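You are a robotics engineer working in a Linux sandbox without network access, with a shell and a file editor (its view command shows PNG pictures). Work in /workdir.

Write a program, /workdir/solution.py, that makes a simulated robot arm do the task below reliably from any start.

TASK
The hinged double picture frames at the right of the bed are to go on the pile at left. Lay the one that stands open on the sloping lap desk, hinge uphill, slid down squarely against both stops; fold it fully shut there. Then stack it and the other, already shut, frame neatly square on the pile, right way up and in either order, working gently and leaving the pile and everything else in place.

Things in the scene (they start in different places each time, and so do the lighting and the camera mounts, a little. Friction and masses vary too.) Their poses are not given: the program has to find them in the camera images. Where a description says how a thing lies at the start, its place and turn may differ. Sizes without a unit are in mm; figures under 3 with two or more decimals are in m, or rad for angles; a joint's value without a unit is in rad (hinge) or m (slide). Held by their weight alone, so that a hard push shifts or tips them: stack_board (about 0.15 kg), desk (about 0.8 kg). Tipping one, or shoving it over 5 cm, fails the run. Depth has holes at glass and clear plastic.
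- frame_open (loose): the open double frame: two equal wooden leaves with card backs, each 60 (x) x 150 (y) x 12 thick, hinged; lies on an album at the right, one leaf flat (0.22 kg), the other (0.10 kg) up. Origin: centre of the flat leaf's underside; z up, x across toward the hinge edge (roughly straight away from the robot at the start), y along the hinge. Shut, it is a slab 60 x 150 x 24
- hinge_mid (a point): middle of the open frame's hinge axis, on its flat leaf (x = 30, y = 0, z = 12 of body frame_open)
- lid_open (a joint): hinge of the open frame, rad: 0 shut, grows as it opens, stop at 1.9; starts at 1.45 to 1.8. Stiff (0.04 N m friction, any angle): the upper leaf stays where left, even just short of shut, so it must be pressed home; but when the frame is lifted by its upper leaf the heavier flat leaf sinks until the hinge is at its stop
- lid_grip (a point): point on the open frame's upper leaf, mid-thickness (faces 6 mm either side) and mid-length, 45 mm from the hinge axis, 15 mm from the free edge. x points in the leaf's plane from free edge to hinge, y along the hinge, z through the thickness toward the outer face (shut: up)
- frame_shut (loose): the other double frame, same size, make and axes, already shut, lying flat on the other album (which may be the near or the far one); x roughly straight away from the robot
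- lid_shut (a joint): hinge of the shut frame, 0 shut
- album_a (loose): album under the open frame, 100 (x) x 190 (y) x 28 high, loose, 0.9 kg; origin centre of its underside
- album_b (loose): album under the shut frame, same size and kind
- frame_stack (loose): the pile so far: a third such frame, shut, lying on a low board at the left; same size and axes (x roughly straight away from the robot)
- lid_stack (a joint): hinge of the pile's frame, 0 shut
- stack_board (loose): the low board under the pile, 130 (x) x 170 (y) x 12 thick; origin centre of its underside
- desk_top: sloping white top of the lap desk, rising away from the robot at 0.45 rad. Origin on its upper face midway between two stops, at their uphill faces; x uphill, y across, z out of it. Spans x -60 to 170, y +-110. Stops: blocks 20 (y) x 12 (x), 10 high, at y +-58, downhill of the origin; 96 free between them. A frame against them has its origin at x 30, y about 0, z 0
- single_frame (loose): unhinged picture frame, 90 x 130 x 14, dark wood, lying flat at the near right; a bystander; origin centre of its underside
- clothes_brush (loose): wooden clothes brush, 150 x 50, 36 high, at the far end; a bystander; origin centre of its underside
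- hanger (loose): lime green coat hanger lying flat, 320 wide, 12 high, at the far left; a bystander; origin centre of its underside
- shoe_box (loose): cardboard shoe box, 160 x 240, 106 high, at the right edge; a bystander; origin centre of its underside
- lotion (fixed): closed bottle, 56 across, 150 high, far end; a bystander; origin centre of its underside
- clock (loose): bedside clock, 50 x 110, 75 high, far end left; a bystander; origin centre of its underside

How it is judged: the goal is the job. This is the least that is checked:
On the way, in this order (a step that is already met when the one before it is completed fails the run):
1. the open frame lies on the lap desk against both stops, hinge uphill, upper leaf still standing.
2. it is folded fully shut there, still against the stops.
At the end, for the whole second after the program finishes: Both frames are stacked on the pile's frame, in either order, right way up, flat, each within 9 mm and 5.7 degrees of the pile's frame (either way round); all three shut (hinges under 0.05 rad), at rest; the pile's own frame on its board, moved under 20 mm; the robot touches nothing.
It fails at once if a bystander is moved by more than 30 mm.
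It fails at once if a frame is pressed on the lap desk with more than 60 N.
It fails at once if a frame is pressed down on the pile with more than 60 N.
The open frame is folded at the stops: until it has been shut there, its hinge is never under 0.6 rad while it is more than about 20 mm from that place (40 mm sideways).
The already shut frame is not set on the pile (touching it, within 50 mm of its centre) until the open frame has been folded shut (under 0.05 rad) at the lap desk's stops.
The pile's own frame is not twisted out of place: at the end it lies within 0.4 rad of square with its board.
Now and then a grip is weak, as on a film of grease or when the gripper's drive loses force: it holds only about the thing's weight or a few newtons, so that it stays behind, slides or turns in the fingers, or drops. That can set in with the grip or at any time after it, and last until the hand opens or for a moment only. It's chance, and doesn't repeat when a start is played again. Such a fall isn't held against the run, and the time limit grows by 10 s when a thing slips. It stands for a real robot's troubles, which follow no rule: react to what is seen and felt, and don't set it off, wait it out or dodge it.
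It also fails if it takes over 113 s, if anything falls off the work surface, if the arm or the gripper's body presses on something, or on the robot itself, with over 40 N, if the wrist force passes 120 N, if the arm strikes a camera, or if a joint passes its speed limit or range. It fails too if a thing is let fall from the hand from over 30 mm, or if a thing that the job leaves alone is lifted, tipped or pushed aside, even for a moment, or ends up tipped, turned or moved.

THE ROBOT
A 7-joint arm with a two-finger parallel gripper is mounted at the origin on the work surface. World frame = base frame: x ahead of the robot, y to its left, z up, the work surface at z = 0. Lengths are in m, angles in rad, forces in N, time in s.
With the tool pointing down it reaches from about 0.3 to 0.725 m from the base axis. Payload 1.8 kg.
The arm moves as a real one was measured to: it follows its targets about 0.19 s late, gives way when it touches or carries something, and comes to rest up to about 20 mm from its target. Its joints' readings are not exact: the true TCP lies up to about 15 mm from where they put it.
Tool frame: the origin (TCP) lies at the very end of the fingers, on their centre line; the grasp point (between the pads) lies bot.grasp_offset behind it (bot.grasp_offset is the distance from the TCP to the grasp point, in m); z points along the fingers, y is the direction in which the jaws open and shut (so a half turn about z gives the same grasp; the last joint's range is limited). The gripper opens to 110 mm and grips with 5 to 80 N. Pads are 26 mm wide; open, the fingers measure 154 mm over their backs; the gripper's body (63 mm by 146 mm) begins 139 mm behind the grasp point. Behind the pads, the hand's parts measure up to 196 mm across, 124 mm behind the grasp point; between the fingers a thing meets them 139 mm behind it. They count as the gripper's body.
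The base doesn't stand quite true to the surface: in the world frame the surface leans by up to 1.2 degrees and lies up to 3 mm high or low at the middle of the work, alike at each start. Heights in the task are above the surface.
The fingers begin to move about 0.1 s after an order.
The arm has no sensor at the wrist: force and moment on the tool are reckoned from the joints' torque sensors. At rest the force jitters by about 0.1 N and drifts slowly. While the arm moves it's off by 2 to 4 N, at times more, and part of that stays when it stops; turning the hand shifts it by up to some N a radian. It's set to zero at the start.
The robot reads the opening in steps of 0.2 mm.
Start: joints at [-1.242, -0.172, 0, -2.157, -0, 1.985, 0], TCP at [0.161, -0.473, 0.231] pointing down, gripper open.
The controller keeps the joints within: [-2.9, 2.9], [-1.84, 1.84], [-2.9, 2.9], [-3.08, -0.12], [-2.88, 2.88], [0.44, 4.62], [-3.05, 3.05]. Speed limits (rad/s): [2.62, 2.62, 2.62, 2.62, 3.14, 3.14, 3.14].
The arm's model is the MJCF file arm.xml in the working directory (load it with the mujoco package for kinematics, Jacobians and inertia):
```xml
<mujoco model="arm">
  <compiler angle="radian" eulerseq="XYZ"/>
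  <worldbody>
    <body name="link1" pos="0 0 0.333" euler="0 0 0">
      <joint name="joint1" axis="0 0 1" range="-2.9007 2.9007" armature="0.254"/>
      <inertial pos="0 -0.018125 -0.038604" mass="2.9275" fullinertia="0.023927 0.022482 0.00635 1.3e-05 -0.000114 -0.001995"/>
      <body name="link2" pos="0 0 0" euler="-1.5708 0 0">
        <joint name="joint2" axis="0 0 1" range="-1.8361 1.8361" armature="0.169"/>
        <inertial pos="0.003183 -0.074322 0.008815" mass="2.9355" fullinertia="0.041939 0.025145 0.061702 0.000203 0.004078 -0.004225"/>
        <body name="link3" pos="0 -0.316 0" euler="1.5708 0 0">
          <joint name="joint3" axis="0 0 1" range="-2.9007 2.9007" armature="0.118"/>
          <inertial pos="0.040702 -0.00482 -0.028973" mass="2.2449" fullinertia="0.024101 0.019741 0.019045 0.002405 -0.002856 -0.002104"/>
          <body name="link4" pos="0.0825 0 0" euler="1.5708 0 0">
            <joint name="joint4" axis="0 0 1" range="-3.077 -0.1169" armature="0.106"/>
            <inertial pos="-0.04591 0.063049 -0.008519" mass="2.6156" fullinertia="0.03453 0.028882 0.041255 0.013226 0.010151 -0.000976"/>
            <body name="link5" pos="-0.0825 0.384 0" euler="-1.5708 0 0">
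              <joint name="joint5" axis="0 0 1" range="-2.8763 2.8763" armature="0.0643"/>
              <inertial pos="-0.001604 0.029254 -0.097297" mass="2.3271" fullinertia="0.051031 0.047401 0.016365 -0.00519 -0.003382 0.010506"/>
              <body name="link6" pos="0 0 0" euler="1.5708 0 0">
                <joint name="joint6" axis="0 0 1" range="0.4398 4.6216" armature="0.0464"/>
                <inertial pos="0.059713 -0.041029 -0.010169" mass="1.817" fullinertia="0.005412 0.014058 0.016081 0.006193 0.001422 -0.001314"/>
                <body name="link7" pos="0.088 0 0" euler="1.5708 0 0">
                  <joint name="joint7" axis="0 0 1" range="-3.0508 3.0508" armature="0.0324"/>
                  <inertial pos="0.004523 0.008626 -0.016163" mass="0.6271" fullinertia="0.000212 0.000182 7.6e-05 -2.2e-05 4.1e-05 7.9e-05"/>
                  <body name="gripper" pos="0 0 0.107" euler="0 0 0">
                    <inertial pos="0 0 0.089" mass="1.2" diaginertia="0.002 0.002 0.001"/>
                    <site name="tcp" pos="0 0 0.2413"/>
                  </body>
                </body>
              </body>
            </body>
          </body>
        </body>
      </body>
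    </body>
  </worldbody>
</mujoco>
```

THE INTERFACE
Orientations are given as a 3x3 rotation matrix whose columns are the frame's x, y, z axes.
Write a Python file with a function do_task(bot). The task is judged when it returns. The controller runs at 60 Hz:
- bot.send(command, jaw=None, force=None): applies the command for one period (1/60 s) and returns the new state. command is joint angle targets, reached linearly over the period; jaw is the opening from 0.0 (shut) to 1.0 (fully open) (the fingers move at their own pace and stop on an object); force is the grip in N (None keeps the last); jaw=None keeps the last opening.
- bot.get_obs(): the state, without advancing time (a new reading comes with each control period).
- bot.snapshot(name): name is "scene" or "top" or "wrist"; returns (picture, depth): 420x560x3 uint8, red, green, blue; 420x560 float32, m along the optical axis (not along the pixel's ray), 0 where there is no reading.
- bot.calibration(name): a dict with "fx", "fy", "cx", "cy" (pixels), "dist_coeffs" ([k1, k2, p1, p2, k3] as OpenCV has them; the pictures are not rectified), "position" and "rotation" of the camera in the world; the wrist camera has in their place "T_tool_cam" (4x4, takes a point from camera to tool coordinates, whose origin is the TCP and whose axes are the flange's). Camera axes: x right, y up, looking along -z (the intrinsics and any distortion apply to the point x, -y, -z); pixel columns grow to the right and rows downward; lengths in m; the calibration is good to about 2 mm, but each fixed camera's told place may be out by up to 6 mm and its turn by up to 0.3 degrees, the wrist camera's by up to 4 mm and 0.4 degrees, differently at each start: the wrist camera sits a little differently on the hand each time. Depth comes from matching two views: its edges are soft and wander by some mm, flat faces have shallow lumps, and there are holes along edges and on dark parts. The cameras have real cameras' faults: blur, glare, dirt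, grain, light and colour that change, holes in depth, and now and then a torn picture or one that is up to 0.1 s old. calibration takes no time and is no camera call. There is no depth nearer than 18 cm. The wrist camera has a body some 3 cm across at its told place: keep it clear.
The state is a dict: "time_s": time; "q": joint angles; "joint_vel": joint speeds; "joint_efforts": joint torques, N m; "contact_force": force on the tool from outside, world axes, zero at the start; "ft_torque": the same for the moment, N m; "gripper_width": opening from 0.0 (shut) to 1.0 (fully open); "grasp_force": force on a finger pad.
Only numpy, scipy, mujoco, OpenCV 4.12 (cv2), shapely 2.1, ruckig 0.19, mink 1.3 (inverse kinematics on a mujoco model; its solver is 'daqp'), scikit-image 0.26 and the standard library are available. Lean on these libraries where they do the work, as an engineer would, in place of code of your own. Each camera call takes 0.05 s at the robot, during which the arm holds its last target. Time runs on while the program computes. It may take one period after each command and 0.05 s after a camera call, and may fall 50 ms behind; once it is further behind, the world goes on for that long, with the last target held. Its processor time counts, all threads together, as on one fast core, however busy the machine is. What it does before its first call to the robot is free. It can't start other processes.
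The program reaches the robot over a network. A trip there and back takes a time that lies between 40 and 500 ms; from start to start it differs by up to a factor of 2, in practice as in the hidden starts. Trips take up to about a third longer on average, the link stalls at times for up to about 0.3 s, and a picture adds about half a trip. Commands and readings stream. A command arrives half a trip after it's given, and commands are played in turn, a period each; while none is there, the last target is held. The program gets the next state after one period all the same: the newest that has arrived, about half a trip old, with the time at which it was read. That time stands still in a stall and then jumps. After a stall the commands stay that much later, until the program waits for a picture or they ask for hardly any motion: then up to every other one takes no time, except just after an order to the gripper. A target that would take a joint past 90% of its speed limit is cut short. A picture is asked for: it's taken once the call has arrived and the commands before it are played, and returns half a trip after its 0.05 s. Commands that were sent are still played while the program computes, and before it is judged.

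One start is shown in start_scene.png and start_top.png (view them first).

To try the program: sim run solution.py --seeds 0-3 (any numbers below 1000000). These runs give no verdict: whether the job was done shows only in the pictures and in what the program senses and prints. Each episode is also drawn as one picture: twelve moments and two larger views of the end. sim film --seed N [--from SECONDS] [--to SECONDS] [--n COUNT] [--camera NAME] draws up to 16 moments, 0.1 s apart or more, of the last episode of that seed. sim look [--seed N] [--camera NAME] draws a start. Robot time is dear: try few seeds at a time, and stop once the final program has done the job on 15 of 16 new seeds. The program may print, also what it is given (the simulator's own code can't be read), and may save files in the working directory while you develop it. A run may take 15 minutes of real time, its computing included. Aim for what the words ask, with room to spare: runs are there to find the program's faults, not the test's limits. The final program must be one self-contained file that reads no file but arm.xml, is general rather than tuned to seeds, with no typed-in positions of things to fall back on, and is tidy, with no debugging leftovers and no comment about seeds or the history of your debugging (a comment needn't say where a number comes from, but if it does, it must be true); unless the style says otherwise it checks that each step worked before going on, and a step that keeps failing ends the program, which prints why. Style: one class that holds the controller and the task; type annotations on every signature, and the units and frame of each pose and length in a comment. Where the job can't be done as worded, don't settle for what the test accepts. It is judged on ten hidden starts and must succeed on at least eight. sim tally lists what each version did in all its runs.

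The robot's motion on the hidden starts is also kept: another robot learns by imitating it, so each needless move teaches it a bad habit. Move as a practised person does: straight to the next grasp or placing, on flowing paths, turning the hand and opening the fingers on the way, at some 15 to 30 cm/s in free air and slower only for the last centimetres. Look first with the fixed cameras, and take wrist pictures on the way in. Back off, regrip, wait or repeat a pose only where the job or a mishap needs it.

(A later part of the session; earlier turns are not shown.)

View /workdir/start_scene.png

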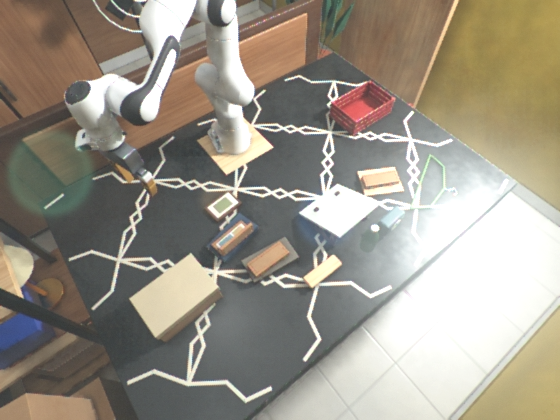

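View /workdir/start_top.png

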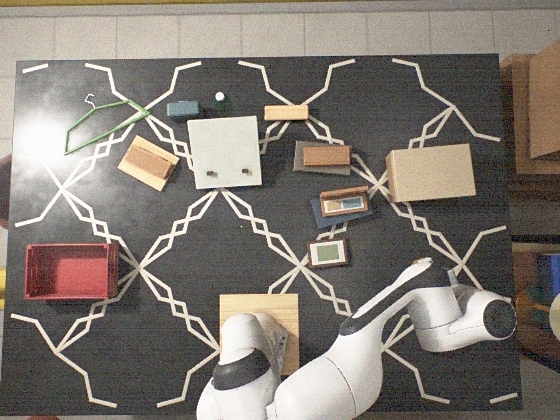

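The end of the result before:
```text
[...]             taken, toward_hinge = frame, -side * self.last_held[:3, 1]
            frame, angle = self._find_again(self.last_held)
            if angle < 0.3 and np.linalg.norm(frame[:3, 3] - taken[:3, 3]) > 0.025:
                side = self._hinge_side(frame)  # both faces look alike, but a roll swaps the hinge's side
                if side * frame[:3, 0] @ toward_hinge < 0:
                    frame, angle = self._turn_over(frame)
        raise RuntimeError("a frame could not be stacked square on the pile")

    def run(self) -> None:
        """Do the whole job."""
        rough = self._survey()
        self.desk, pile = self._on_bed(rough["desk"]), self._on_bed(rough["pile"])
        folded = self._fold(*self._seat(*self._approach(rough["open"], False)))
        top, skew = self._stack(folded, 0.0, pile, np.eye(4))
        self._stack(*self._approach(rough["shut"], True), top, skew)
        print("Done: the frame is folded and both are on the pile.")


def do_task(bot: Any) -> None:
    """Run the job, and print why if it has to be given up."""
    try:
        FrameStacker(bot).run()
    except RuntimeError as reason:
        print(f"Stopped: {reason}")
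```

```bash
cd /workdir; python - <<'E'
from ed import *
import ed,re
between("    def _route(","    def _grip(",'''    def _shortfall(self, tool: Array, held: Optional[Array], margin: float) -> float:
        """How far (m) a tool pose (world) must rise for fingers and load to clear the map by margin (m).

        Held is the carried frame's pose in the tool frame, None for an empty hand.
        """
        side = max(self._width(), self.jaw_goal) / 2
        parts = [grid([-0.013, 0.013], [-side - back, side + back], [z]) for back, z in ((0.005, 0), (0.022, -0.06))]
        if held is not None:
            parts.append(apply(held, grid(np.linspace(-1, 1, 3), np.linspace(-1, 1, 7), [0.0]) * [*self.HALF, 0.0]))
        around = grid([-0.015, 0.0, 0.015], [-0.015, 0.0, 0.015], [0.0])  # for the map's error (world, m)
        return max(0.0, margin - self._above_map(apply(tool, np.vstack(parts))[:, None] + around).min())

    def _route(self, start: Array, goal: Array, held: Optional[Array]) -> list[Leg]:
        """Legs straight between tool poses (world), arched just clear of the map; held as in _shortfall."""
        turn = Rotation.from_matrix(goal[:3, :3] @ start[:3, :3].T).as_rotvec()

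        def along(share: float, rise: float) -> Array:
            tool = pose(*(start[:3, 3] + share * (goal[:3, 3] - start[:3, 3]) + [0.0, 0.0, rise]))
            tool[:3, :3] = Rotation.from_rotvec(share * turn).as_matrix() @ start[:3, :3]
            return tool

        profile = [(0.0, 0.0), (1.0, 0.0), (0.5, -1.0)]  # share of the way, and rise above the straight line (m)
        profile += [(s, self._shortfall(along(s, 0.0), held, self.CLEARANCE)) for s in np.linspace(0.04, 0.96, 24)]
        arch = sorted(point for point in set(shapely.MultiPoint(profile).convex_hull.exterior.coords) if point[1] > 0)
        return [(along(*point), self.FAST) for point in arch] + [(goal, self.FAST)]

    def _travel(self, goal: Array, lift: float = 0.0, held: Optional[Array] = None) -> bool:
        """Rise by lift (m) and go to a tool pose (world); false if the load is lost. Held as in _shortfall."""
        goal = pose(z=self._shortfall(goal, held, 0.015)) @ goal
        for _ in range(self.TRIES):
            start = pose(z=lift) @ self.goal
            if self._move((start, self.NEAR), *self._route(start, goal, held)):
                return True
            if held is not None and not self.held_width:
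                return False
            lift = 0.06
        raise RuntimeError("the way is blocked")

''')
rep("CLEARANCE = 0.028","CLEARANCE = 0.03")
rep('''    def _match(self, patches: list[tuple[float, ...]], slope: float = 0.0) -> Optional[Array]:
        """Level pose at z = 0 where the height map best fits a pattern, None if it fits nowhere.

        A patch is (x from, x to, y from, y to, lowest, highest, weight), in m in the pattern's
        frame. The first lies around the origin, and its heights rise along x by slope.
''','''    def _match(self, patches: list[Patch], span: tuple[float, float], slope: float = 0.0) -> Optional[Array]:
        """Level pose (world, z = 0) where the height map best fits a pattern, None if it fits nowhere.

        Only the span of world y (m) is searched. The first patch lies around the pattern's
        origin, and its heights rise along x by slope.
''')
rep('''        if not len(centres):
''','''        across = centres[:, 1] * self.CELL + self.MAP_ORIGIN[1]
        centres = centres[(across > span[0]) & (across < span[1])]
        if not len(centres):
''')
rep("score.max() < 0.8:","score.max() < 0.76:")
rep('''Sighting = tuple''','''Patch = tuple[float, ...]  # x from, x to, y from, y to, lowest, highest (m, a thing's frame), and weight
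Sighting = tuple''')
between("    def _survey(","    def _snap(",'''    def _survey(self) -> tuple[Array, Array, Array, Array]:
        """Rough poses (world, z counted from the bed) of the desk, the pile, the open and the shut frame."""

        def rim(x: float, y: float, highest: float) -> list[Patch]:
            sides = [(s * x, s * x, -0.8 * y, 0.8 * y, -1, highest, 1) for s in (-1, 1)]
            return sides + [(-0.6 * x, 0.6 * x, s * y, s * y, -1, highest, 1) for s in (-1, 1)]

        desk_shape = [(-0.09, 0.09, -0.095, 0.095, 0.075, 0.1, 4), *rim(0.12, 0.125, 0.04)]
        pile_shape = [(-0.02, 0.02, -0.065, 0.065, 0.027, 0.045, 3), *rim(0.042, 0.087, 0.024),
                      *[(s * 0.045, s * 0.055, -0.06, 0.06, 0.006, 0.022, 1) for s in (-1, 1)]]
        shut_shape = [(-0.02, 0.02, -0.065, 0.065, 0.043, 0.062, 3), *rim(0.042, 0.087, 0.04)]
        open_shape = [(-0.02, 0.012, -0.065, 0.065, 0.03, 0.05, 2), (0.037, 0.043, -0.065, 0.065, 0.06, 0.115, 3),
                      (0.072, 0.072, -0.065, 0.065, -1, 0.04, 1), (-0.042, -0.042, -0.06, 0.06, -1, 0.034, 1),
                      *[(0.0, 0.04, s * 0.09, s * 0.09, -1, 0.035, 1) for s in (-1, 1)]]
        for _ in range(self.TRIES):
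            self._map_heights()
            desk = self._match(desk_shape, (-np.inf, np.inf), np.tan(self.SLOPE))
            if desk is None:
                continue
            left, right = (desk[1, 3] + self.DESK_HALF[1], np.inf), (-np.inf, desk[1, 3] - self.DESK_HALF[1])
            pile, opened, shut = map(self._match, (pile_shape, open_shape, shut_shape), (left, right, right))
            if pile is not None and opened is not None and shut is not None:
                middle = np.median(self.heights[self._footprint(desk, (0.04, 0.08))])  # above the bed (m)
                self.heights[self.heights < 0.008] = 0.0
                return (desk @ pose(z=middle, pitch=-self.SLOPE) @ pose(-self.DESK_MID), pile @ pose(z=self.BOARD),
                        opened @ pose(z=self.ALBUM), shut @ pose(z=self.ALBUM))
        raise RuntimeError("the top camera does not show the desk, the pile and both frames")

''')
rep("self._footprint(face, self.HALF)]) < 0.016","self._footprint(face, self.HALF - 0.01)]) < 0.016")
between("    def _stop_gap(","    def _lowering(",'''    def _stop_gap(self, frame: Array) -> float:
        """The wider gap (m) between a frame (world) and the stops; infinite if it does not lie before both."""
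        lie = np.linalg.inv(self.desk) @ frame
        gaps = apply(lie, grid([-self.HALF[0]], [-self.STOP_Y, self.STOP_Y], [0.0]))[:, 0]
        return gaps.max() if abs(lie[1, 3]) < 0.015 and abs(lie[2, 3]) < 0.005 and gaps.min() > -0.005 else np.inf

    # --------------------------------------------------------------------- task

    def _approach(self, rough: Array, shut: bool) -> Sighting:
        """Go to a frame on its album (rough pose: world, z counted from the bed) and see how it lies."""
        self._travel(rough @ self._look_pose(shut))
        cells = self._footprint(rough, (0.045, 0.093)) if shut else self._footprint(rough @ pose(0.016), (0.06, 0.093))
        self.heights[cells] = np.minimum(self.heights[cells], self.ALBUM)  # the frame is about to leave
        fit = self._fit_shut if shut else self._fit_open
        found = self._see(lambda: fit(self._on_bed(rough)))
        if found is None:
            return self._find_again(rough)
        frame, angle = found[0]
        return self._levelled(frame), angle

    def _find_again(self, near: Array) -> Sighting:
        """Let go, find the frame that should lie near a pose (world), and go to the look pose over it."""
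        self._release()
        self.jaw_goal = self.JAW_MAX
        ground = self.heights[self._footprint(near, (0.05, 0.05))].max()
        for aside, height in ((0.0, 0.14), (0.12, 0.22), (-0.12, 0.22)):  # along world y, and above the ground (m)
            self._travel(pose(near[0, 3], near[1, 3] + aside, ground + height) @ self.DOWN, 0.04)
            found = self._see(self._fit_stray)
            if found is not None:
                frame, angle = found[0]
                self._travel(frame @ self._look_pose(angle < self.AJAR))
                return frame, angle
        raise RuntimeError("the frame is nowhere to be seen lying so that it can be picked up")

    def _take(self, grasp: Array, opening: float, width: float) -> bool:
        """Slide the fingers, this far open (m), down to a tool pose (world) and grip a thing this wide (m)."""
        self.jaw_goal, self.last_held = opening, grasp
        back = (np.linalg.inv(grasp) @ self.goal)[2, 3]  # the hand's z in the grasp's frame (m)
        if not self._move((grasp @ pose(z=0.65 * back), self.NEAR), (grasp @ pose(z=-0.012), self.NEAR),
                          (grasp, self.SLOW)):
            return False
        if self._grip(width):
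            return True
        print("The grip is not firm; closing again.")
        self.jaw, self.jaw_goal = self._width(), opening
        self._wait(lambda: self._width() > opening - 0.005, 1.5)
        return self._grip(width)

    def _carry(self, goal: Array, held: Array, shut: bool, target: Callable[[], Any]) -> Optional[tuple[Array, Any]]:
        """Carry the frame to a pose (world), and see both it and a target in one picture.

        Held is the frame's expected pose in the tool frame. Returns that pose as it is seen,
        for the frame may have slid or turned, and what the target finds; None if the frame is gone.
        """
        slide = 0.008 if shut else 0.018  # about half the way that it can slide before it falls (m)
        if not self._travel(goal @ np.linalg.inv(held), 0.03 if shut else 0.045, held):
            return None
        found = self._see(lambda: self._fit_frame(self._tool() @ pose(z=slide) @ held, shut, slide + 0.012), target)
        if found is None:
            if self._wait(lambda: not self.held_width, 0.5):
                return None
            raise RuntimeError("the frame in the hand and the place for it are not both to be seen")
        seen = np.linalg.inv(self._tool()) @ found[0]
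        square = pose(yaw=np.arctan(seen[1, 1] / seen[1, 0]))  # the flat pads keep the hinge square to the jaws
        return seen @ square, found[1]

    def _lay_at_stops(self, frame: Array, angle: float) -> Optional[Sighting]:
        """Take the open frame (world) by its upper leaf, slide it to the stops, and see it from the fold's start."""
        if not self._take(frame @ self._lid_grasp(angle), self.JAW_LID, self.LEAF):
            return None
        hanging = np.linalg.inv(self._lid_grasp(self.HINGE_STOP))  # the frame's pose in the tool frame
        over = self.desk @ self.SEAT @ pose(0.03, 0.0, 0.055)
        carried = self._carry(over, hanging, False, lambda: self._fit_desk(self.desk))
        if carried is None:
            return None
        self._note_desk(carried[1])
        seat = self.desk @ self.SEAT
        hold = pose(pitch=-0.02) @ np.linalg.inv(carried[0])  # the free edge lands first, and the hinge gives
        # The last legs aim a little into the desk and the stops: the arm's give makes that a light touch.
        self._move((seat @ pose(0.015, 0.0, 0.014) @ hold, self.NEAR),
                   (seat @ pose(0.010, 0.0, -0.002) @ hold, 1.5 * self.TOUCH),
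                   (seat @ pose(-0.005, 0.0, -0.002) @ hold, self.TOUCH))
        if not self.held_width:
            return None
        self._release()
        self._move((seat @ self._fold_pose(self.HINGE_STOP, 0.008), self.NEAR))
        found = self._see(lambda: self._fit_open(seat), lambda: self._fit_desk(self.desk))
        if found is None:
            return None
        self._note_desk(found[1])
        return found[0]

    def _seat(self, frame: Array, angle: float) -> Sighting:
        """Bring the open frame (world) against both stops, its upper leaf still standing."""
        for _ in range(self.TRIES):
            if angle < self.STANDING:
                raise RuntimeError("the open frame no longer stands open, and has not been at the stops")
            laid = self._lay_at_stops(frame, angle)
            gap = np.inf if laid is None else self._stop_gap(laid[0])
            if gap < self.STOP_GAP and laid[1] > self.STANDING:
                print(f"At the stops: gap {gap * 1e3:.1f} mm, open by {laid[1]:.2f} rad.")
                return laid
            print("The open frame is not at the stops; looking for it.")
            frame, angle = self._find_again(self.last_held)
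        raise RuntimeError("the open frame could not be laid against the stops")

    def _press_shut(self, frame: Array, angle: float) -> None:
        """Sweep a frame's (world) upper leaf down with the far fingertip, press it home, and rise astride it."""
        self.jaw_goal = self.JAW_SLAB
        legs = []
        if np.linalg.norm((frame @ self._fold_pose(angle, 0.008) - self.goal)[:3, 3]) > 0.02:
            legs = [(pose(z=0.025) @ frame @ self._fold_pose(angle, 0.015), self.NEAR)]
        legs += [(frame @ self._fold_pose(step, 0.003), 0.1 if step > 0.45 else self.SLOW)
                 for step in np.linspace(max(angle, 0.15), 0.15, 14)]
        self._move(*legs, (frame @ self._fold_pose(0.0, -0.004), self.TOUCH))
        self._move((frame @ self._fold_pose(0.0, 0.018), self.NEAR), (frame @ self._slab_grasp(0.048), self.NEAR))

    def _push_to_stops(self, frame: Array) -> None:
        """Push a shut frame (world) that has crept uphill back by its hinge edge, and rise astride it."""
        seat = self.desk @ self.SEAT
        push = seat @ pose(self.HALF[0] - self.JAW_SLAB / 2 - 0.004)
        self.jaw_goal = self.JAW_SLAB
        self._move((frame @ self._slab_grasp(0.035), self.NEAR), (frame @ self._slab_grasp(0.006), self.SLOW),
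                   (push @ self._slab_grasp(0.006), self.TOUCH))
        self._move((seat @ self._slab_grasp(0.012), self.SLOW), (seat @ self._slab_grasp(0.048), self.NEAR))

    def _fold(self, frame: Array, angle: float) -> Array:
        """Fold the frame (world) fully shut against the stops; returns its pose (world)."""
        for _ in range(self.TRIES):
            if angle > self.SHUT:
                self._press_shut(frame, angle)
            else:
                self._push_to_stops(frame)
            back = frame @ pose(z=self.SLAB + 0.006)  # about where the upper leaf's back is, shut or ajar
            found = self._see(lambda: self._fit_face(back, self.HALF, self.SLAB, 0.014),
                              lambda: self._fit_desk(self.desk))
            if found is None:
                frame, angle = self._find_again(frame)
            else:
                self._note_desk(found[1])
                frame, angle = self._frame_under(found[0])
            gap = self._stop_gap(frame)
            if gap < self.STOP_GAP and angle <= self.SHUT:
                print(f"Folded: gap {gap * 1e3:.1f} mm, open by {angle:.3f} rad.")
                return frame
            if gap > 0.015:
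                raise RuntimeError("the frame left the stops while it was being folded")
            print("The frame is not yet shut against the stops.")
        raise RuntimeError("the frame could not be folded shut against the stops")

''')
between("    def _lowering(","    def _free_spot(",'''    def _lowering(self, place: Array, hold: Array) -> list[Leg]:
        """Legs that set a held frame down at a pose (world); hold is the tool's pose in the frame's frame.

        The hinge comes down on an arc about the place of the free edge, so that a lower leaf
        that has slipped from the pads and hangs open is shut without dragging on the pile.
        """
        hinge = np.array([2 * self.HALF[0], 0.0, self.LEAF])  # from the lower leaf's free edge (own frame, m)
        arc = ((1.1, self.NEAR), (0.8, self.NEAR), (0.5, self.NEAR), (0.3, 0.1), (0.15, self.SLOW))  # rad, m/s
        legs = [(place @ pose(*(apply(pose(pitch=-angle), hinge) - hinge)) @ hold, speed) for angle, speed in arc]
        return legs + [(place @ pose(z=0.003) @ hold, 1.3 * self.TOUCH), (place @ pose(z=-0.005) @ hold, self.TOUCH)]

    def _hinge_side(self, frame: Array) -> float:
        """Look closely at a shut frame (world): 1 if its hinge is on this pose's +x side, -1 if on the other."""
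        self._move((frame @ pose(-0.01) @ self._slab_grasp(0.055), self.NEAR))
        bulges = []
        for _ in range(2):
            found = self._see(lambda: self._fit_shut(frame))
            bulges.append(0.0 if found is None else self._knuckles(found[0][0]))
        return -1.0 if np.mean(bulges) > 0.0013 else 1.0

''')
between("    def _stack(","def do_task(",'''    def _set_on_pile(self, frame: Array) -> Optional[Array]:
        """Take a shut frame (world) and set it on the pile; returns its pose in the frame of its ideal place."""
        grasp = self._slab_grasp()
        if not self._take(frame @ grasp, self.JAW_SLAB, 2 * self.HALF[0]):
            return None
        before = self.top @ pose(-0.085, 0.0, self.SLAB + 0.06)  # where the load does not hide the pile
        carried = self._carry(before, np.linalg.inv(grasp), True, lambda: self._fit_frame(self.top, True, 0.011))
        if carried is None:
            return None
        self._note_top(self._levelled(carried[1]))
        place = self._next_place()
        self._move(*self._lowering(place, np.linalg.inv(carried[0])))
        if not self.held_width:
            return None
        self._release()
        self._move((place @ self._slab_grasp(0.06), self.NEAR))
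        found = self._see(lambda: self._fit_frame(place, True))
        return None if found is None else np.linalg.inv(place) @ found[0]

    def _stack(self, frame: Array, angle: float) -> None:
        """Bring a frame (world) square onto the pile, shut and the right way up."""
        side = 1.0  # the sign of x at the hinge, when the frame at this pose is the right way up
        for _ in range(self.TRIES):
            if angle > self.AJAR:
                self._press_shut(frame, angle)
            lie = self._set_on_pile(frame)
            off = np.inf if lie is None else np.linalg.norm(lie[:3, 3])
            if off < self.STACK_OFF and abs(heading(lie)) < self.STACK_TURN and lean(lie) < self.SHUT:
                print(f"Stacked: {off * 1e3:.1f} mm off, turned {heading(lie):.3f} rad, tilted {lean(lie):.3f} rad.")
                self._note_top(self._levelled(self._next_place() @ lie))
                self.skew = pose(*lie[:2, 3], yaw=heading(lie))
                return
            print("The frame is not square on the pile; looking for it.")
            taken, toward_hinge = frame, -side * self.last_held[:3, 1]
            frame, angle = self._find_again(self.last_held)
            if angle < self.AJAR and np.linalg.norm(frame[:3, 3] - taken[:3, 3]) > 0.025:
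                side = self._hinge_side(frame)  # both faces look alike, but a roll swaps the hinge's side
                if side * frame[:3, 0] @ toward_hinge < 0:
                    frame, angle = self._turn_over(frame)
        raise RuntimeError("a frame could not be stacked square on the pile")

    def run(self) -> None:
        """Do the whole job."""
        desk, pile, opened, shut = self._survey()
        self.desk, self.top = self._on_bed(desk), self._on_bed(pile)
        seated = self._seat(*self._approach(opened, False))
        self._stack(self._fold(*seated), 0.0)
        self._stack(*self._approach(shut, True))
        print("Done: the open frame was folded at the stops, and both are on the pile.")


''')
rep('''    def _stop_gap(''','''    def _next_place(self) -> Array:
        """Pose (world) for the next frame: on the pile's top, square with the pile's own frame."""
        return self.top @ np.linalg.inv(self.skew) @ pose(z=self.SLAB)

    def _stop_gap(''')
rep('''    def _match(''','''    def _note_top(self, top: Array) -> None:
        """Keep the newly seen pose (world) of the pile's top frame."""
        self.top = top
        self._chart(top @ pose(z=self.SLAB), self.HALF)

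    def _match(''')
rep('''    def _fit_open(''','''    def _fit_shut(self, guess: Array) -> Optional[Sighting]:
        """A shut frame near a guessed pose (world)."""
        frame = self._fit_frame(guess, True)
        return None if frame is None else (frame, 0.0)

    def _fit_open(''')
rep('''        self.desk = np.eye(4)  # the desk's pose when last seen
''','''        self.desk = np.eye(4)  # the desk's pose when last seen (world)
        self.top = np.eye(4)  # the same for the pile's top frame (world)
        self.skew = np.eye(4)  # that frame's pose in the frame of its ideal place
''')
between("    STOP_GAP =","    # The hand",'''
    # What the checks accept, as measured (m, rad).
    STOP_GAP = 0.0025  # between a frame and each stop
    STACK_OFF = 0.005  # between a stacked frame and its ideal place
    STACK_TURN = 0.05  # the same for its turn
    SHUT = 0.03  # opening of a shut frame
    AJAR = 0.4  # opening up to which the grip itself shuts a frame
    STANDING = 0.9  # opening from which the upper leaf can be gripped

''')
rep("self.jaw_goal, self.last_held = 0.0, self.goal","self.jaw_goal = 0.0")
for a,b in [
 ('Tool pose by the newest','Tool pose (world) by the newest'),
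 ('toward a tool pose, leading','toward a tool pose (world), leading'),
 ('# tool pose last asked for','# tool pose last asked for (world)'),
 ('# tool pose at the last reading with something in the hand','# tool pose at the last reading with something in the hand (world)'),
 ("# wrist camera's pose at its last picture","# wrist camera's pose at its last picture (world)"),
 ('under a rectangle with this pose and','under a rectangle with this pose (world) and'),
 ('top face with this pose and half','top face with this pose (world) and half'),
 ("Keep the desk's newly seen pose.","Keep the desk's newly seen pose (world)."),
 ('in the frame of a pose."""','in the frame of a pose (world)."""'),
 ('Pose of a thing whose rough pose is counted from a level bed at z = 0.','Pose (world) of a thing whose rough pose (world) is counted from a level bed at z = 0.'),
 ('The same place and turn, parallel to the bed.','A pose (world) with the same place and turn, but parallel to the bed.'),
 ('Pose of a rectangular top face in','Pose (world) of a rectangular top face in'),
 ('Pose of a picture frame by its top face, which lies within slack (m) of the guessed height.','Pose (world) of a picture frame by its top face, which lies within slack (m) of the guessed height.'),
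 ('"""Pose of the desk top."""','"""Pose (world) of the desk top, near a guessed one."""'),
 ('of the frame at this pose, None if no upper leaf stands over it in the picture','of the frame at this pose (world), None if no upper leaf stands over it in the picture'),
 ('An open frame near a guessed pose.','An open frame near a guessed pose (world).'),
 ('(pose of its centre)','(pose of its centre, world)'),
 ("a shut frame's -x side bulges","the -x side of a shut frame (world) bulges"),
 ('The closest pose on the bed with','The closest pose (world) on the bed with'),
 ('Turn a shut frame end over','Turn a shut frame (world) end over'),
 ]: rep(a,b)
save()
E
sed -n 1,600p solution.py; awk 'length>120' solution.py; grep -n DBG solution.py; wc -l solution.py
```

```text
"""Fold the open picture frame on the lap desk, then stack it and the shut one on the pile.

Lengths are in m, angles in rad, forces in N, times in s. A pose is a 4x4 matrix, in the
world frame unless a comment names another. A picture frame's pose is the centre of its
lower leaf's underside (x toward the hinge, z up); the desk's pose is that of desk_top.
The top camera gives the layout; each grasp and placing is aimed from a wrist depth
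picture taken on the way in, so that the errors of the joint readings mostly cancel.
"""
from typing import Any, Callable, Optional

import cv2
import mink
import mujoco
import numpy as np
import shapely
from scipy import ndimage
from scipy.optimize import least_squares
from scipy.spatial.transform import Rotation

Array = np.ndarray
Leg = tuple[Array, float]  # a tool pose (world) and the speed to get there (m/s)
Patch = tuple[float, ...]  # x from, x to, y from, y to, lowest, highest (m, a thing's frame), and weight
Sighting = tuple[Array, float]  # a picture frame's pose (world) and its hinge's opening (rad)


def pose(x: float = 0.0, y: float = 0.0, z: float = 0.0,
         pitch: float = 0.0, yaw: float = 0.0, roll: float = 0.0) -> Array:
    """Pose in its parent's frame: shift (m), then yaw about z, pitch about y and roll about x (rad)."""
    result = np.eye(4)
    result[:3, :3] = Rotation.from_euler("ZYX", [yaw, pitch, roll]).as_matrix()
    result[:3, 3] = x, y, z
    return result


def apply(transform: Array, points: Array) -> Array:
    """Take points (m, last axis xyz) from a pose's own frame to its parent's."""
    return points @ transform[:3, :3].T + transform[:3, 3]


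def heading(transform: Array) -> float:
    """Turn (rad) of a pose's x axis about its parent's z."""
    return float(np.arctan2(transform[1, 0], transform[0, 0]))


def lean(transform: Array) -> float:
    """Angle (rad) between a pose's z axis and its parent's."""
    return float(np.arccos(np.clip(transform[2, 2], -1.0, 1.0)))


def fit_plane(points: Array, height: float, bands: tuple[float, ...]) -> Array:
    """Fit z = a x + b y + c (m, the points' frame), from z = height, in narrowing inlier bands (m)."""
    design = np.c_[points[:, :2], np.ones(len(points))]
    plane = np.array([0.0, 0.0, height])
    for band in bands:
        near = np.abs(points[:, 2] - design @ plane) < band
        if near.sum() > 10:
            plane = np.linalg.lstsq(design[near], points[near, 2], rcond=None)[0]
    return plane


def on_plane(plane: Array, x: float, y: float) -> Array:
    """Pose on the plane z = a x + b y + c at x, y (m, the plane's frame), z along its normal."""
    result = pose(x, y, plane @ [x, y, 1.0])
    normal = np.array([-plane[0], -plane[1], 1.0])
    result[:3, :3] = Rotation.align_vectors(normal, [0.0, 0.0, 1.0])[0].as_matrix()
    return result


def grow(mask: Array, pixels: int) -> Array:
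    """Widen a mask on all sides."""
    return cv2.dilate(mask.astype(np.uint8), np.ones((2 * pixels + 1,) * 2, np.uint8)) > 0


def grid(*axes: Any) -> Array:
    """All combinations of the values on each axis, one per row."""
    return np.stack(np.meshgrid(*axes), -1).reshape(-1, len(axes))


class FrameStacker:
    """The arm's controller, its perception and the task."""

    # The things (m, rad, N).
    HALF = np.array([0.030, 0.075])  # half size of a leaf, its own x and y
    LEAF = 0.012  # thickness of a leaf
    SLAB = 0.024  # thickness of a shut frame
    INNER_FACE = 0.0103  # mean height of the lower leaf's face with its sunken picture
    WEIGHT = 3.1  # of a frame
    HINGE_STOP = 1.9
    KNUCKLE_Y = 0.045  # the hinge's two knuckles stand out at plus and minus this y, own frame
    ALBUM = 0.028  # height above the bed
    BOARD = 0.012  # height above the bed
    SLOPE = 0.45  # of the desk
    DESK_HALF = np.array([0.115, 0.110])  # half size of the desk top, desk frame
    DESK_MID = 0.055  # x of the desk top's middle, desk frame
    STOP_Y = 0.058  # the stops lie at plus and minus this y, desk frame
    SEAT = pose(0.030)  # a frame against the stops, desk frame

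    # What the checks accept, as measured (m, rad).
    STOP_GAP = 0.0025  # between a frame and each stop
    STACK_OFF = 0.005  # between a stacked frame and its ideal place
    STACK_TURN = 0.05  # the same for its turn
    SHUT = 0.03  # opening of a shut frame
    AJAR = 0.4  # opening up to which the grip itself shuts a frame
    STANDING = 0.9  # opening from which the upper leaf can be gripped

    # The hand (m, N).
    DOWN = np.array([[0, -1, 0, 0], [-1, 0, 0, 0], [0, 0, -1, 0], [0, 0, 0, 1.0]])  # tool over a thing, its frame
    JAW_MAX = 0.110
    JAW_SLAB = 0.086  # opening around a shut frame, and for folding
    JAW_LID = 0.046  # opening around the upper leaf
    GRIP = 35.0
    LID_TIP = 0.022  # fingertips to hinge when the upper leaf is held
    SLAB_TIP = 0.0025  # fingertips above a shut frame's underside, so that both leaves are held
    FOLD_ARM = 0.045  # hinge to the place where the finger pushes the upper leaf

    # Motion (s, m/s, rad/s, m, N).
    DT = 1.0 / 60.0
    FAST, NEAR, SLOW, TOUCH = 0.27, 0.14, 0.06, 0.025
    TURN_SPEED = 0.9
    JAW_SPEED = 0.16
    BLEND = 0.42  # time over which a change of velocity is spread
    CLEARANCE = 0.03  # kept above the height map in free travel
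    FORCE_LIMIT = 20.0
    TRIES = 4

    # A model of the arm, matched to recorded motion and pictures: the servo's springs and dampers
    # in the joints (N m/rad, N m s/rad) and at the flange (world axes; N/m, N m/rad; N s/m,
    # N m s/rad), dry friction and steady bias (N m), and weight that the servo does not carry (N).
    JOINT_SPRING = np.array([40.0, 30.0, 50.0, 25.0, 35.0, 25.0, 10.0])
    JOINT_DAMPER = np.array([5.0, 5.8, 5.0, 5.1, 3.2, 2.1, 1.2])
    FLANGE_SPRING = np.repeat([400.0, 15.0], 3)
    FLANGE_DAMPER = np.repeat([37.0, 2.0], 3)
    FRICTION = np.array([0.80, 1.10, 0.85, 0.78, 0.75, 0.72, 0.29])
    BIAS = np.array([0.12, -0.66, 0.15, 0.17, 0.0, 0.02, -0.06])
    SAG = 1.4
    JOINT_ZERO = np.array([0.0038, 0.0076, 0.0034, -0.001, 0.0153, -0.014, -0.0008])  # true minus read angle (rad)

    # The height map (m above the bed): cell size, world x and y of the first cell, cells.
    CELL = 0.005
    MAP_ORIGIN = np.array([0.15, -0.65])
    MAP_SHAPE = (150, 260)
    TALLEST = 0.17  # whatever stands higher is the robot

    def __init__(self, bot: Any) -> None:
        self.bot = bot
        self.model = mujoco.MjModel.from_xml_path("arm.xml")
        self.model.qpos0[:] = -self.JOINT_ZERO
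        self.sensed = mujoco.MjData(self.model)
        self.plan = mink.Configuration(self.model)
        self.reach = mink.FrameTask("tcp", "site", position_cost=1.0, orientation_cost=0.4)
        self.posture = mink.PostureTask(self.model, cost=np.array([0, 0, 0.005, 0, 0.002, 0, 0]))
        self.posture.set_target(np.zeros(7))
        self.limits = [
            mink.ConfigurationLimit(self.model, min_distance_from_limits=0.04),
            mink.VelocityLimit(self.model, {f"joint{i + 1}": 1.5 for i in range(7)}),
        ]
        self.cameras = {name: bot.calibration(name) for name in ("top", "wrist")}
        self.rays = {name: self._pixel_rays(camera) for name, camera in self.cameras.items()}

        self.state = bot.get_obs()
        self.plan.update(self.state["q"])
        self.goal = self._tool()  # tool pose last asked for (world)
        self.speed = np.zeros(7)  # planned joint speeds, rad/s
        self.drag = np.zeros(7)  # share of each joint's friction being offset, -1 to 1
        self.jaw = self.jaw_goal = self.JAW_MAX  # opening last ordered, and wanted (m)
        self.load = 0.0  # weight being offset (N)
        self.held_width = 0.0  # thickness of what is held (m), 0 for an empty hand
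        self.last_held = self.goal  # tool pose at the last reading with something in the hand (world)
        self.force = np.zeros(3)  # smoothed force on the tool (world, N)

        self.heights = np.zeros(self.MAP_SHAPE, np.float32)
        self.eye = np.eye(4)  # wrist camera's pose at its last picture (world)
        self.depth = np.zeros(self.rays["wrist"].shape[:2], np.float32)  # that picture, holes filled (m)
        self.blind = self.depth == 0  # its pixels that are far from any reading, or show the fingers
        self.bed = np.zeros(3)  # the bed's plane (world, m) in the last picture of either camera
        self.desk = np.eye(4)  # the desk's pose when last seen (world)
        self.top = np.eye(4)  # the same for the pile's top frame (world)
        self.skew = np.eye(4)  # that frame's pose in the frame of its ideal place

    # ------------------------------------------------------------------ control

    def _tool(self) -> Array:
        """Tool pose (world) by the newest joint readings."""
        self.sensed.qpos[:] = self.state["q"]
        mujoco.mj_kinematics(self.model, self.sensed)
        tool = pose(*self.sensed.site("tcp").xpos)
        tool[:3, :3] = self.sensed.site("tcp").xmat.reshape(3, 3)
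        return tool

    def _width(self) -> float:
        """Measured opening of the fingers (m)."""
        return self.state["gripper_width"] * self.JAW_MAX

    def _tick(self, tool: Array) -> None:
        """Run one period toward a tool pose (world), leading the servo by its lag, friction and load."""
        before = self.plan.q.copy()
        self.reach.set_target(mink.SE3.from_matrix(tool))
        speed = mink.solve_ik(self.plan, [self.reach, self.posture], self.DT, "daqp", 2e-4, limits=self.limits)
        self.plan.integrate_inplace(speed, self.DT)
        self.drag = np.clip(self.drag + np.clip((self.plan.q - before) / 4e-4, -0.3, 0.3), -1.0, 1.0)
        self.load += np.clip(self.WEIGHT * (self.held_width > 0) - self.load, -0.3, 0.15)

        data, jacobian, inertial = self.plan.data, np.zeros((6, 7)), np.zeros(7)
        mujoco.mj_jacBody(self.model, data, jacobian[:3], jacobian[3:], self.model.body("gripper").id)
        mujoco.mj_crb(self.model, data)
        mujoco.mj_mulM(self.model, data, inertial, np.clip((speed - self.speed) / self.DT, -4.0, 4.0))
        spring = np.diag(self.JOINT_SPRING) + jacobian.T * self.FLANGE_SPRING @ jacobian
        damper = np.diag(self.JOINT_DAMPER) + jacobian.T * self.FLANGE_DAMPER @ jacobian
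        torque = inertial + damper @ speed + self.FRICTION * self.drag + self.BIAS
        torque += jacobian[2] * (self.SAG + self.load)
        self.goal, self.speed = tool, speed

        order = None
        if self.jaw != self.jaw_goal:
            step = self.JAW_SPEED * self.DT
            self.jaw = float(np.clip(self.jaw_goal, self.jaw - step, self.jaw + step))
            order = self.jaw / self.JAW_MAX
        command = np.clip(self.plan.q + np.linalg.solve(spring, torque), *self.model.jnt_range.T)
        self.state = self.bot.send(command, order, None if order is None else self.GRIP)
        self.force += 0.2 * (self.state["contact_force"] - self.force)
        if self._width() < self.held_width - 0.007:
            self.held_width = 0.0
        if self.held_width and self.state["grasp_force"] > 0.5:
            self.last_held = self._tool()

    def _move(self, *legs: Leg) -> bool:
        """Flow through the legs' poses with rounded corners; false if a lost load or a bump cut that short."""
        start = self.goal
        turn = Rotation.from_matrix(start[:3, :3])
        knots, times = [np.r_[start[:3, 3], 0.0, 0.0, 0.0]], [0.0]  # world place (m) and turn from the start
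        for tool, speed in legs:
            knots.append(np.r_[tool[:3, 3], (Rotation.from_matrix(tool[:3, :3]) * turn.inv()).as_rotvec()])
            shift, angle = np.linalg.norm((knots[-1] - knots[-2]).reshape(2, 3), axis=1)
            times.append(times[-1] + max(shift / speed, angle / min(self.TURN_SPEED, speed / 0.125), 1e-4))
        clock = np.arange(0.0, times[-1] + self.DT, self.DT)
        path = np.array([np.interp(clock, times, column) for column in np.transpose(knots)]).T
        window = np.hanning(round(self.BLEND / self.DT) + 2)[1:-1]
        window /= window.sum()
        recent = np.tile(path[0], (len(window), 1))
        carrying, bumped = self.held_width > 0, False
        limit = max(self.FORCE_LIMIT, np.linalg.norm(self.force) + 3.0)
        index, last = 0, len(path) - 1
        while index < last + len(window):
            recent = np.vstack([recent[1:], path[min(index, last)]])
            point = window @ recent
            tool = pose(*point[:3])
            tool[:3, :3] = (Rotation.from_rotvec(point[3:]) * turn).as_matrix()
            self._tick(tool)
            if np.linalg.norm(self.force) > limit:
                bumped = True
                break
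            if carrying and not self.held_width:
                last = min(last, index)
            index += 1
        if bumped:
            print("The hand met something; yielding.")
            self.plan.update(self.state["q"])
            self.goal, self.speed = self._tool(), np.zeros(7)
            self._wait(lambda: np.linalg.norm(self.force) < self.FORCE_LIMIT / 2, 0.8)
        return not bumped and carrying == (self.held_width > 0)

    def _wait(self, done: Callable[[], bool], limit: float) -> bool:
        """Hold the pose until a condition is met, for at most limit (s)."""
        for _ in range(round(limit / self.DT)):
            if done():
                return True
            self._tick(self.goal)
        return False

    def _shortfall(self, tool: Array, held: Optional[Array], margin: float) -> float:
        """How far (m) a tool pose (world) must rise for fingers and load to clear the map by margin (m).

        Held is the carried frame's pose in the tool frame, None for an empty hand.
        """
        side = max(self._width(), self.jaw_goal) / 2
        parts = [grid([-0.013, 0.013], [-side - back, side + back], [z]) for back, z in ((0.005, 0), (0.022, -0.06))]
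        if held is not None:
            parts.append(apply(held, grid(np.linspace(-1, 1, 3), np.linspace(-1, 1, 7), [0.0]) * [*self.HALF, 0.0]))
        around = grid([-0.015, 0.0, 0.015], [-0.015, 0.0, 0.015], [0.0])  # for the map's error (world, m)
        return max(0.0, margin - self._above_map(apply(tool, np.vstack(parts))[:, None] + around).min())

    def _route(self, start: Array, goal: Array, held: Optional[Array]) -> list[Leg]:
        """Legs straight between tool poses (world), arched just clear of the map; held as in _shortfall."""
        turn = Rotation.from_matrix(goal[:3, :3] @ start[:3, :3].T).as_rotvec()

        def along(share: float, rise: float) -> Array:
            tool = pose(*(start[:3, 3] + share * (goal[:3, 3] - start[:3, 3]) + [0.0, 0.0, rise]))
            tool[:3, :3] = Rotation.from_rotvec(share * turn).as_matrix() @ start[:3, :3]
            return tool

        profile = [(0.0, 0.0), (1.0, 0.0), (0.5, -1.0)]  # share of the way, and rise above the straight line (m)
        profile += [(s, self._shortfall(along(s, 0.0), held, self.CLEARANCE)) for s in np.linspace(0.04, 0.96, 24)]
< truncated lines 293-353 >
...1) & (points[..., 2] > -0.06) & (depth > 0)
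        points = points[mapped & ~grow((points[..., 2] > self.TALLEST) & (depth > 0), 4)]
        self.bed = fit_plane(points[::7], np.median(points[:, 2]), (0.02, 0.01, 0.006, 0.005))
        heights = np.full(self.MAP_SHAPE, -1.0, np.float32)
        np.maximum.at(heights, self._cells(points), points[:, 2] - points[:, :2] @ self.bed[:2] - self.bed[2])
        nearest = ndimage.distance_transform_edt(heights == -1.0, return_distances=False, return_indices=True)
        self.heights = cv2.medianBlur(heights[tuple(nearest)], 3)

    def _chart(self, face: Array, half: Array) -> None:
        """Put a rectangular top face with this pose (world) and half size (m) into the height map."""
        points = apply(face, grid(*[np.arange(-size, size, self.CELL / 2) for size in half], [0.0]))
        self.heights[self._cells(points)] += self._above_map(points)

    def _note_desk(self, desk: Array) -> None:
        """Keep the desk's newly seen pose (world)."""
        self.desk = desk
        self._chart(desk @ pose(self.DESK_MID), self.DESK_HALF)

    def _note_top(self, top: Array) -> None:
        """Keep the newly seen pose (world) of the pile's top frame."""
        self.top = top
        self._chart(top @ pose(z=self.SLAB), self.HALF)

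    def _match(self, patches: list[Patch], span: tuple[float, float], slope: float = 0.0) -> Optional[Array]:
        """Level pose (world, z = 0) where the height map best fits a pattern, None if it fits nowhere.

        Only the span of world y (m) is searched. The first patch lies around the pattern's
        origin, and its heights rise along x by slope.
        """
        probes = np.vstack([
            np.c_[grid(np.linspace(x0, x1, 3), np.linspace(y0, y1, 7)), np.tile(rest, (21, 1))]
            for x0, x1, y0, y1, *rest in patches
        ])
        probes[:21, 2:4] += slope * probes[:21, :1]
        low, high = patches[0][4:6]
        centres = np.argwhere(ndimage.binary_erosion((self.heights > low) & (self.heights < high)))
        across = centres[:, 1] * self.CELL + self.MAP_ORIGIN[1]
        centres = centres[(across > span[0]) & (across < span[1])]
        if not len(centres):
            return None
        padded = np.pad(self.heights, 40)
        yaws, scores = np.arange(-0.9, 0.91, 0.06), []
        for yaw in yaws:
            offsets = np.round(probes[:, :2] @ pose(yaw=yaw)[:2, :2].T / self.CELL).astype(int) + 40
            found = padded[centres[:, :1] + offsets[:, 0], centres[:, 1:] + offsets[:, 1]]
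            scores.append(((found > probes[:, 2]) & (found < probes[:, 3])) @ probes[:, 4] / probes[:, 4].sum())
        score = np.array(scores)
        if score.max() < 0.76:
            return None
        close = np.linalg.norm(centres - centres[score.max(0).argmax()], axis=1) < 8
        turns, places = np.nonzero((score > score.max() - 0.04) & close)
        return pose(*(centres[places].mean(0) * self.CELL + self.MAP_ORIGIN), yaw=yaws[turns].mean())

    def _survey(self) -> tuple[Array, Array, Array, Array]:
        """Rough poses (world, z counted from the bed) of the desk, the pile, the open and the shut frame."""

        def rim(x: float, y: float, highest: float) -> list[Patch]:
            sides = [(s * x, s * x, -0.8 * y, 0.8 * y, -1, highest, 1) for s in (-1, 1)]
            return sides + [(-0.6 * x, 0.6 * x, s * y, s * y, -1, highest, 1) for s in (-1, 1)]

        desk_shape = [(-0.09, 0.09, -0.095, 0.095, 0.075, 0.1, 4), *rim(0.12, 0.125, 0.04)]
        pile_shape = [(-0.02, 0.02, -0.065, 0.065, 0.027, 0.045, 3), *rim(0.042, 0.087, 0.024),
                      *[(s * 0.045, s * 0.055, -0.06, 0.06, 0.006, 0.022, 1) for s in (-1, 1)]]
        shut_shape = [(-0.02, 0.02, -0.065, 0.065, 0.043, 0.062, 3), *rim(0.042, 0.087, 0.04)]
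        open_shape = [(-0.02, 0.012, -0.065, 0.065, 0.03, 0.05, 2), (0.037, 0.043, -0.065, 0.065, 0.06, 0.115, 3),
                      (0.072, 0.072, -0.065, 0.065, -1, 0.04, 1), (-0.042, -0.042, -0.06, 0.06, -1, 0.034, 1),
                      *[(0.0, 0.04, s * 0.09, s * 0.09, -1, 0.035, 1) for s in (-1, 1)]]
        for _ in range(self.TRIES):
            self._map_heights()
            desk = self._match(desk_shape, (-np.inf, np.inf), np.tan(self.SLOPE))
            if desk is None:
                continue
            left, right = (desk[1, 3] + self.DESK_HALF[1], np.inf), (-np.inf, desk[1, 3] - self.DESK_HALF[1])
            pile, opened, shut = map(self._match, (pile_shape, open_shape, shut_shape), (left, right, right))
            if pile is not None and opened is not None and shut is not None:
                middle = np.median(self.heights[self._footprint(desk, (0.04, 0.08))])  # above the bed (m)
                self.heights[self.heights < 0.008] = 0.0
                return (desk @ pose(z=middle, pitch=-self.SLOPE) @ pose(-self.DESK_MID), pile @ pose(z=self.BOARD),
                        opened @ pose(z=self.ALBUM), shut @ pose(z=self.ALBUM))
        raise RuntimeError("the top camera does not show the desk, the pile and both frames")

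    def _snap(self) -> None:
        """Take a wrist picture, and find the bed's plane in it."""
        depth = self.bot.snapshot("wrist")[1]
        self.state = self.bot.get_obs()
        self.eye = self._tool() @ self.cameras["wrist"]["T_tool_cam"]
        distance, nearest = ndimage.distance_transform_edt(depth == 0, return_indices=True)
        self.depth = depth[tuple(nearest)]
        x, y, z = np.moveaxis(self._cloud(self._tool()), -1, 0)
        fingers = (np.abs(x) < 0.02) & (np.abs(y) > self._width() / 2 - 0.002) & (z < -0.003) & (self.depth < 0.235)
        self.blind = (distance > 4) | grow(fingers, 4)
        points = self._cloud(np.eye(4))[::4, ::4][depth[::4, ::4] > 0]
        bare = (ndimage.maximum_filter(self.heights, 9)[self._cells(points)] < 0.01) & (np.abs(points[:, 2]) < 0.04)
        if bare.sum() > 300:
            self.bed = fit_plane(points[bare], np.median(points[bare, 2]), (0.015, 0.008, 0.004, 0.003))

    def _cloud(self, origin: Array) -> Array:
        """The wrist picture's points (m) in the frame of a pose (world)."""
        return cv2.transform(self.rays["wrist"] * self.depth[..., None], (np.linalg.inv(origin) @ self.eye)[:3])

    def _surfaces(self, height: Array) -> Array:
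        """Number the smooth surfaces in the wrist picture from its pixels' heights (m); 0 is none."""
        smooth = cv2.morphologyEx(height, cv2.MORPH_GRADIENT, np.ones((5, 5))) < 0.0045
        return cv2.connectedComponents((smooth & ~self.blind).astype(np.uint8), connectivity=4)[1]

    def _on_bed(self, rough: Array) -> Array:
        """Pose (world) of a thing whose rough pose (world) is counted from a level bed at z = 0."""
        x, y = rough[:2, 3]
        return on_plane(self.bed, x, y) @ pose(-x, -y) @ rough

    def _levelled(self, frame: Array) -> Array:
        """A pose (world) with the same place and turn, but parallel to the bed."""
        level = on_plane(self.bed, *frame[:2, 3]) @ pose(yaw=heading(frame))
        level[:3, 3] = frame[:3, 3]
        return level

    def _fit_face(self, guess: Array, half: Array, step: float, slack: float) -> Optional[Array]:
        """Pose (world) of a rectangular top face in the wrist picture, None if it is not there.

        The face has this half size (m), lies within slack (m) of the guessed pose's xy plane
        and stands step (m) above what is around it. Its plane comes from the points on it,
        its place and turn from those parts of its outline that nothing hides.
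        """
        points = self._cloud(guess)
        surfaces = self._surfaces(points[..., 2])
        inside = (np.abs(points) < [*half, slack]).all(-1) & (surfaces > 0)
        sizes = np.bincount(surfaces[inside], minlength=1)
        if sizes.max() < 800:
            return None
        inside &= surfaces == sizes.argmax()
        flat = guess @ on_plane(fit_plane(points[inside][::3], 0.0, (slack, 0.004, 0.002, 0.002)), 0.0, 0.0)

        height = self._cloud(flat)[..., 2]
        hidden = grow((height > 0.006) | self.blind, 5)
        high, low = (height > -step / 2) & ~hidden, (height <= -step / 2) & ~hidden
        if not (inside & high).any():
            return None
        labels = cv2.connectedComponents(high.astype(np.uint8), connectivity=4)[1]
        face = labels == np.bincount(labels[inside & high]).argmax()
        camera = np.linalg.inv(flat) @ self.eye
        rays = self.rays["wrist"][(face & grow(low, 1)) | (low & grow(face, 1))][::2] @ camera[:3, :3].T
        if len(rays) < 80:
            return None
        # A ray at the outline grazes the top edge, or meets a visible side half way down.
        outline = np.array([camera[:2, 3] + rays[:, :2] * (z - camera[2, 3]) / rays[:, 2:] for z in (0, -step / 2)])

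        def beyond(fit: Array) -> Array:
            cos, sin = np.cos(fit[2]), np.sin(fit[2])
            return np.abs((outline - fit[:2]) @ [[cos, -sin], [sin, cos]]) - half

        def misfit(fit: Array) -> Array:
            return np.r_[beyond(fit).max(-1).min(0) - fit[3], fit * [0.02, 0.02, 0.002, 3.0]]

        fit = np.zeros(4)  # x, y (m) and turn in the plane, and how far blur has moved the outline (m)
        for scale in (0.008, 0.0015):
            fit = least_squares(misfit, fit, loss="cauchy", f_scale=scale, x_scale=[1, 1, 15, 1], ftol=1e-4).x
        good = np.abs(misfit(fit)[:-4]) < 0.003
        per_axis = np.bincount(beyond(fit)[0].argmax(-1)[good], minlength=2)
        if good.mean() < 0.6 or per_axis.min() < 20:
            return None
        return flat @ pose(fit[0], fit[1], yaw=fit[2])

    def _fit_frame(self, guess: Array, shut: bool, slack: float = 0.008) -> Optional[Array]:
        """Pose (world) of a picture frame by its top face, which lies within slack (m) of the guessed height."""
        height, step = (self.SLAB, self.SLAB) if shut else (self.INNER_FACE, self.LEAF)
        face = self._fit_face(guess @ pose(z=height), self.HALF, step, slack)
        return None if face is None else face @ pose(z=-height)

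    def _fit_desk(self, guess: Array) -> Optional[Array]:
        """Pose (world) of the desk top, near a guessed one."""
        face = self._fit_face(guess @ pose(self.DESK_MID), self.DESK_HALF, 0.03, 0.02)
        return None if face is None else face @ pose(-self.DESK_MID)

    def _hinge_angle(self, frame: Array) -> Optional[float]:
        """Opening (rad) of the frame at this pose (world), None if no upper leaf stands over it in the picture."""
        hinge = frame @ self._leaf(0.0)
        points = self._cloud(hinge)
        radius = np.hypot(points[..., 0], points[..., 2])
        points = points[(np.abs(points[..., 1]) < 0.07) & (np.abs(radius - 0.053) < 0.013) & ~self.blind]
        points = points[(points[:, 2] > 0.012) & (self._above_map(apply(hinge, points)) > 0.025)]
        angles = np.arange(0.3, self.HINGE_STOP + 0.15, 0.01)
        through = np.outer(np.sin(angles), points[:, 0]) + np.outer(np.cos(angles), points[:, 2])
        counts = (np.abs(through - self.LEAF / 2) < self.LEAF / 2 + 0.001).sum(1)
        if counts.max() < 500:
            return None
        return min(float(angles[counts > 0.9 * counts.max()].mean()), self.HINGE_STOP)

    def _fit_shut(self, guess: Array) -> Optional[Sighting]:
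        """A shut frame near a guessed pose (world)."""
        frame = self._fit_frame(guess, True)
        return None if frame is None else (frame, 0.0)

    def _fit_open(self, guess: Array) -> Optional[Sighting]:
        """An open frame near a guessed pose (world)."""
        frame = self._fit_frame(guess, False, 0.007)
        angle = None if frame is None else self._hinge_angle(frame)
        return None if angle is None else (frame, angle)

    def _fit_stray(self) -> Optional[Sighting]:
        """A frame, open or shut, anywhere in the wrist picture where the height map has none."""
        points = self._cloud(np.eye(4))
        surfaces = self._surfaces(points[..., 2])
        sizes = np.bincount(surfaces[self._above_map(points) > 0.005], minlength=1)
        for number in np.argsort(-sizes):
            patch = points[surfaces == number][::3] if number and sizes[number] > 800 else None
            if patch is None or np.median(self._above_map(patch)) < 0.005:
                continue
            flat = on_plane(fit_plane(patch, patch[:, 2].mean(), (0.1, 0.004, 0.002)), *patch[:, :2].mean(0))
            outline = apply(np.linalg.inv(flat), patch)[:, :2].astype(np.float32)
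            centre, size, degrees = cv2.minAreaRect(outline)
            if not (0.03 < min(size) < 0.077 and 0.08 < max(size) < 0.158):
                continue
            # Of the two ways round, take the one that the last joint can follow.
            lowest = np.arctan2(flat[1, 3], flat[0, 3]) - 1.35
            yaw = (np.radians(degrees) + np.pi / 2 * (size[0] > size[1]) - lowest) % np.pi + lowest
            face = self._fit_face(flat @ pose(*centre, yaw=yaw), self.HALF, self.LEAF, 0.006)
            if face is not None:
                return self._frame_under(face)
        return None

    def _frame_under(self, face: Array) -> Sighting:
        """The frame that a leaf's visible face (pose of its centre, world) belongs to."""
        lower = face @ pose(z=-self.INNER_FACE)
        angle = self._hinge_angle(lower)
        if angle is not None:
            return lower, angle
        on_desk = (np.abs((np.linalg.inv(self.desk) @ face)[:2, 3] - [self.DESK_MID, 0.0]) < self.DESK_HALF).all()
        up = (self.desk if on_desk else self._levelled(face))[:3, 2] @ face[:3, :3]  # the ground's normal, face frame
        even = on_desk or np.ptp(self.heights[self._footprint(face, self.HALF - 0.01)]) < 0.016
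        angle = max(0.0, float(np.arctan2(-up[0], up[2]))) if even and abs(up[1]) < 0.1 else 0.0
        return face @ pose(self.HALF[0], 0.0, -self.LEAF) @ np.linalg.inv(self._leaf(angle)), angle

    def _knuckles(self, frame: Array) -> float:
        """How far (m) the -x side of a shut frame (world) bulges where the hinge has its knuckles."""
        x, y, z = self._cloud(frame)[~self.blind].T
        side = (np.abs(x + self.HALF[0]) < 0.008) & (np.abs(y) < 0.07) & (z > 0.011) & (z < 0.03)
        strips = np.arange(-0.068, 0.07, 0.002)
        reach = np.full(len(strips), np.nan)
        np.fmax.at(reach, np.abs(y[side, None] - strips).argmin(1), -x[side])
        from_knuckle = np.abs(np.abs(strips) - self.KNUCKLE_Y)
        return float(np.nanmedian(reach[from_knuckle < 0.009]) - np.nanmedian(reach[from_knuckle > 0.015]))

    def _see(self, *finders: Callable[[], Any]) -> Optional[list[Any]]:
        """What the finders make of one wrist picture, which is taken again if one of them fails."""
        for _ in range(3):
            self._snap()
            found = [finder() for finder in finders]
            if all(result is not None for result in found):
897 solution.py
```

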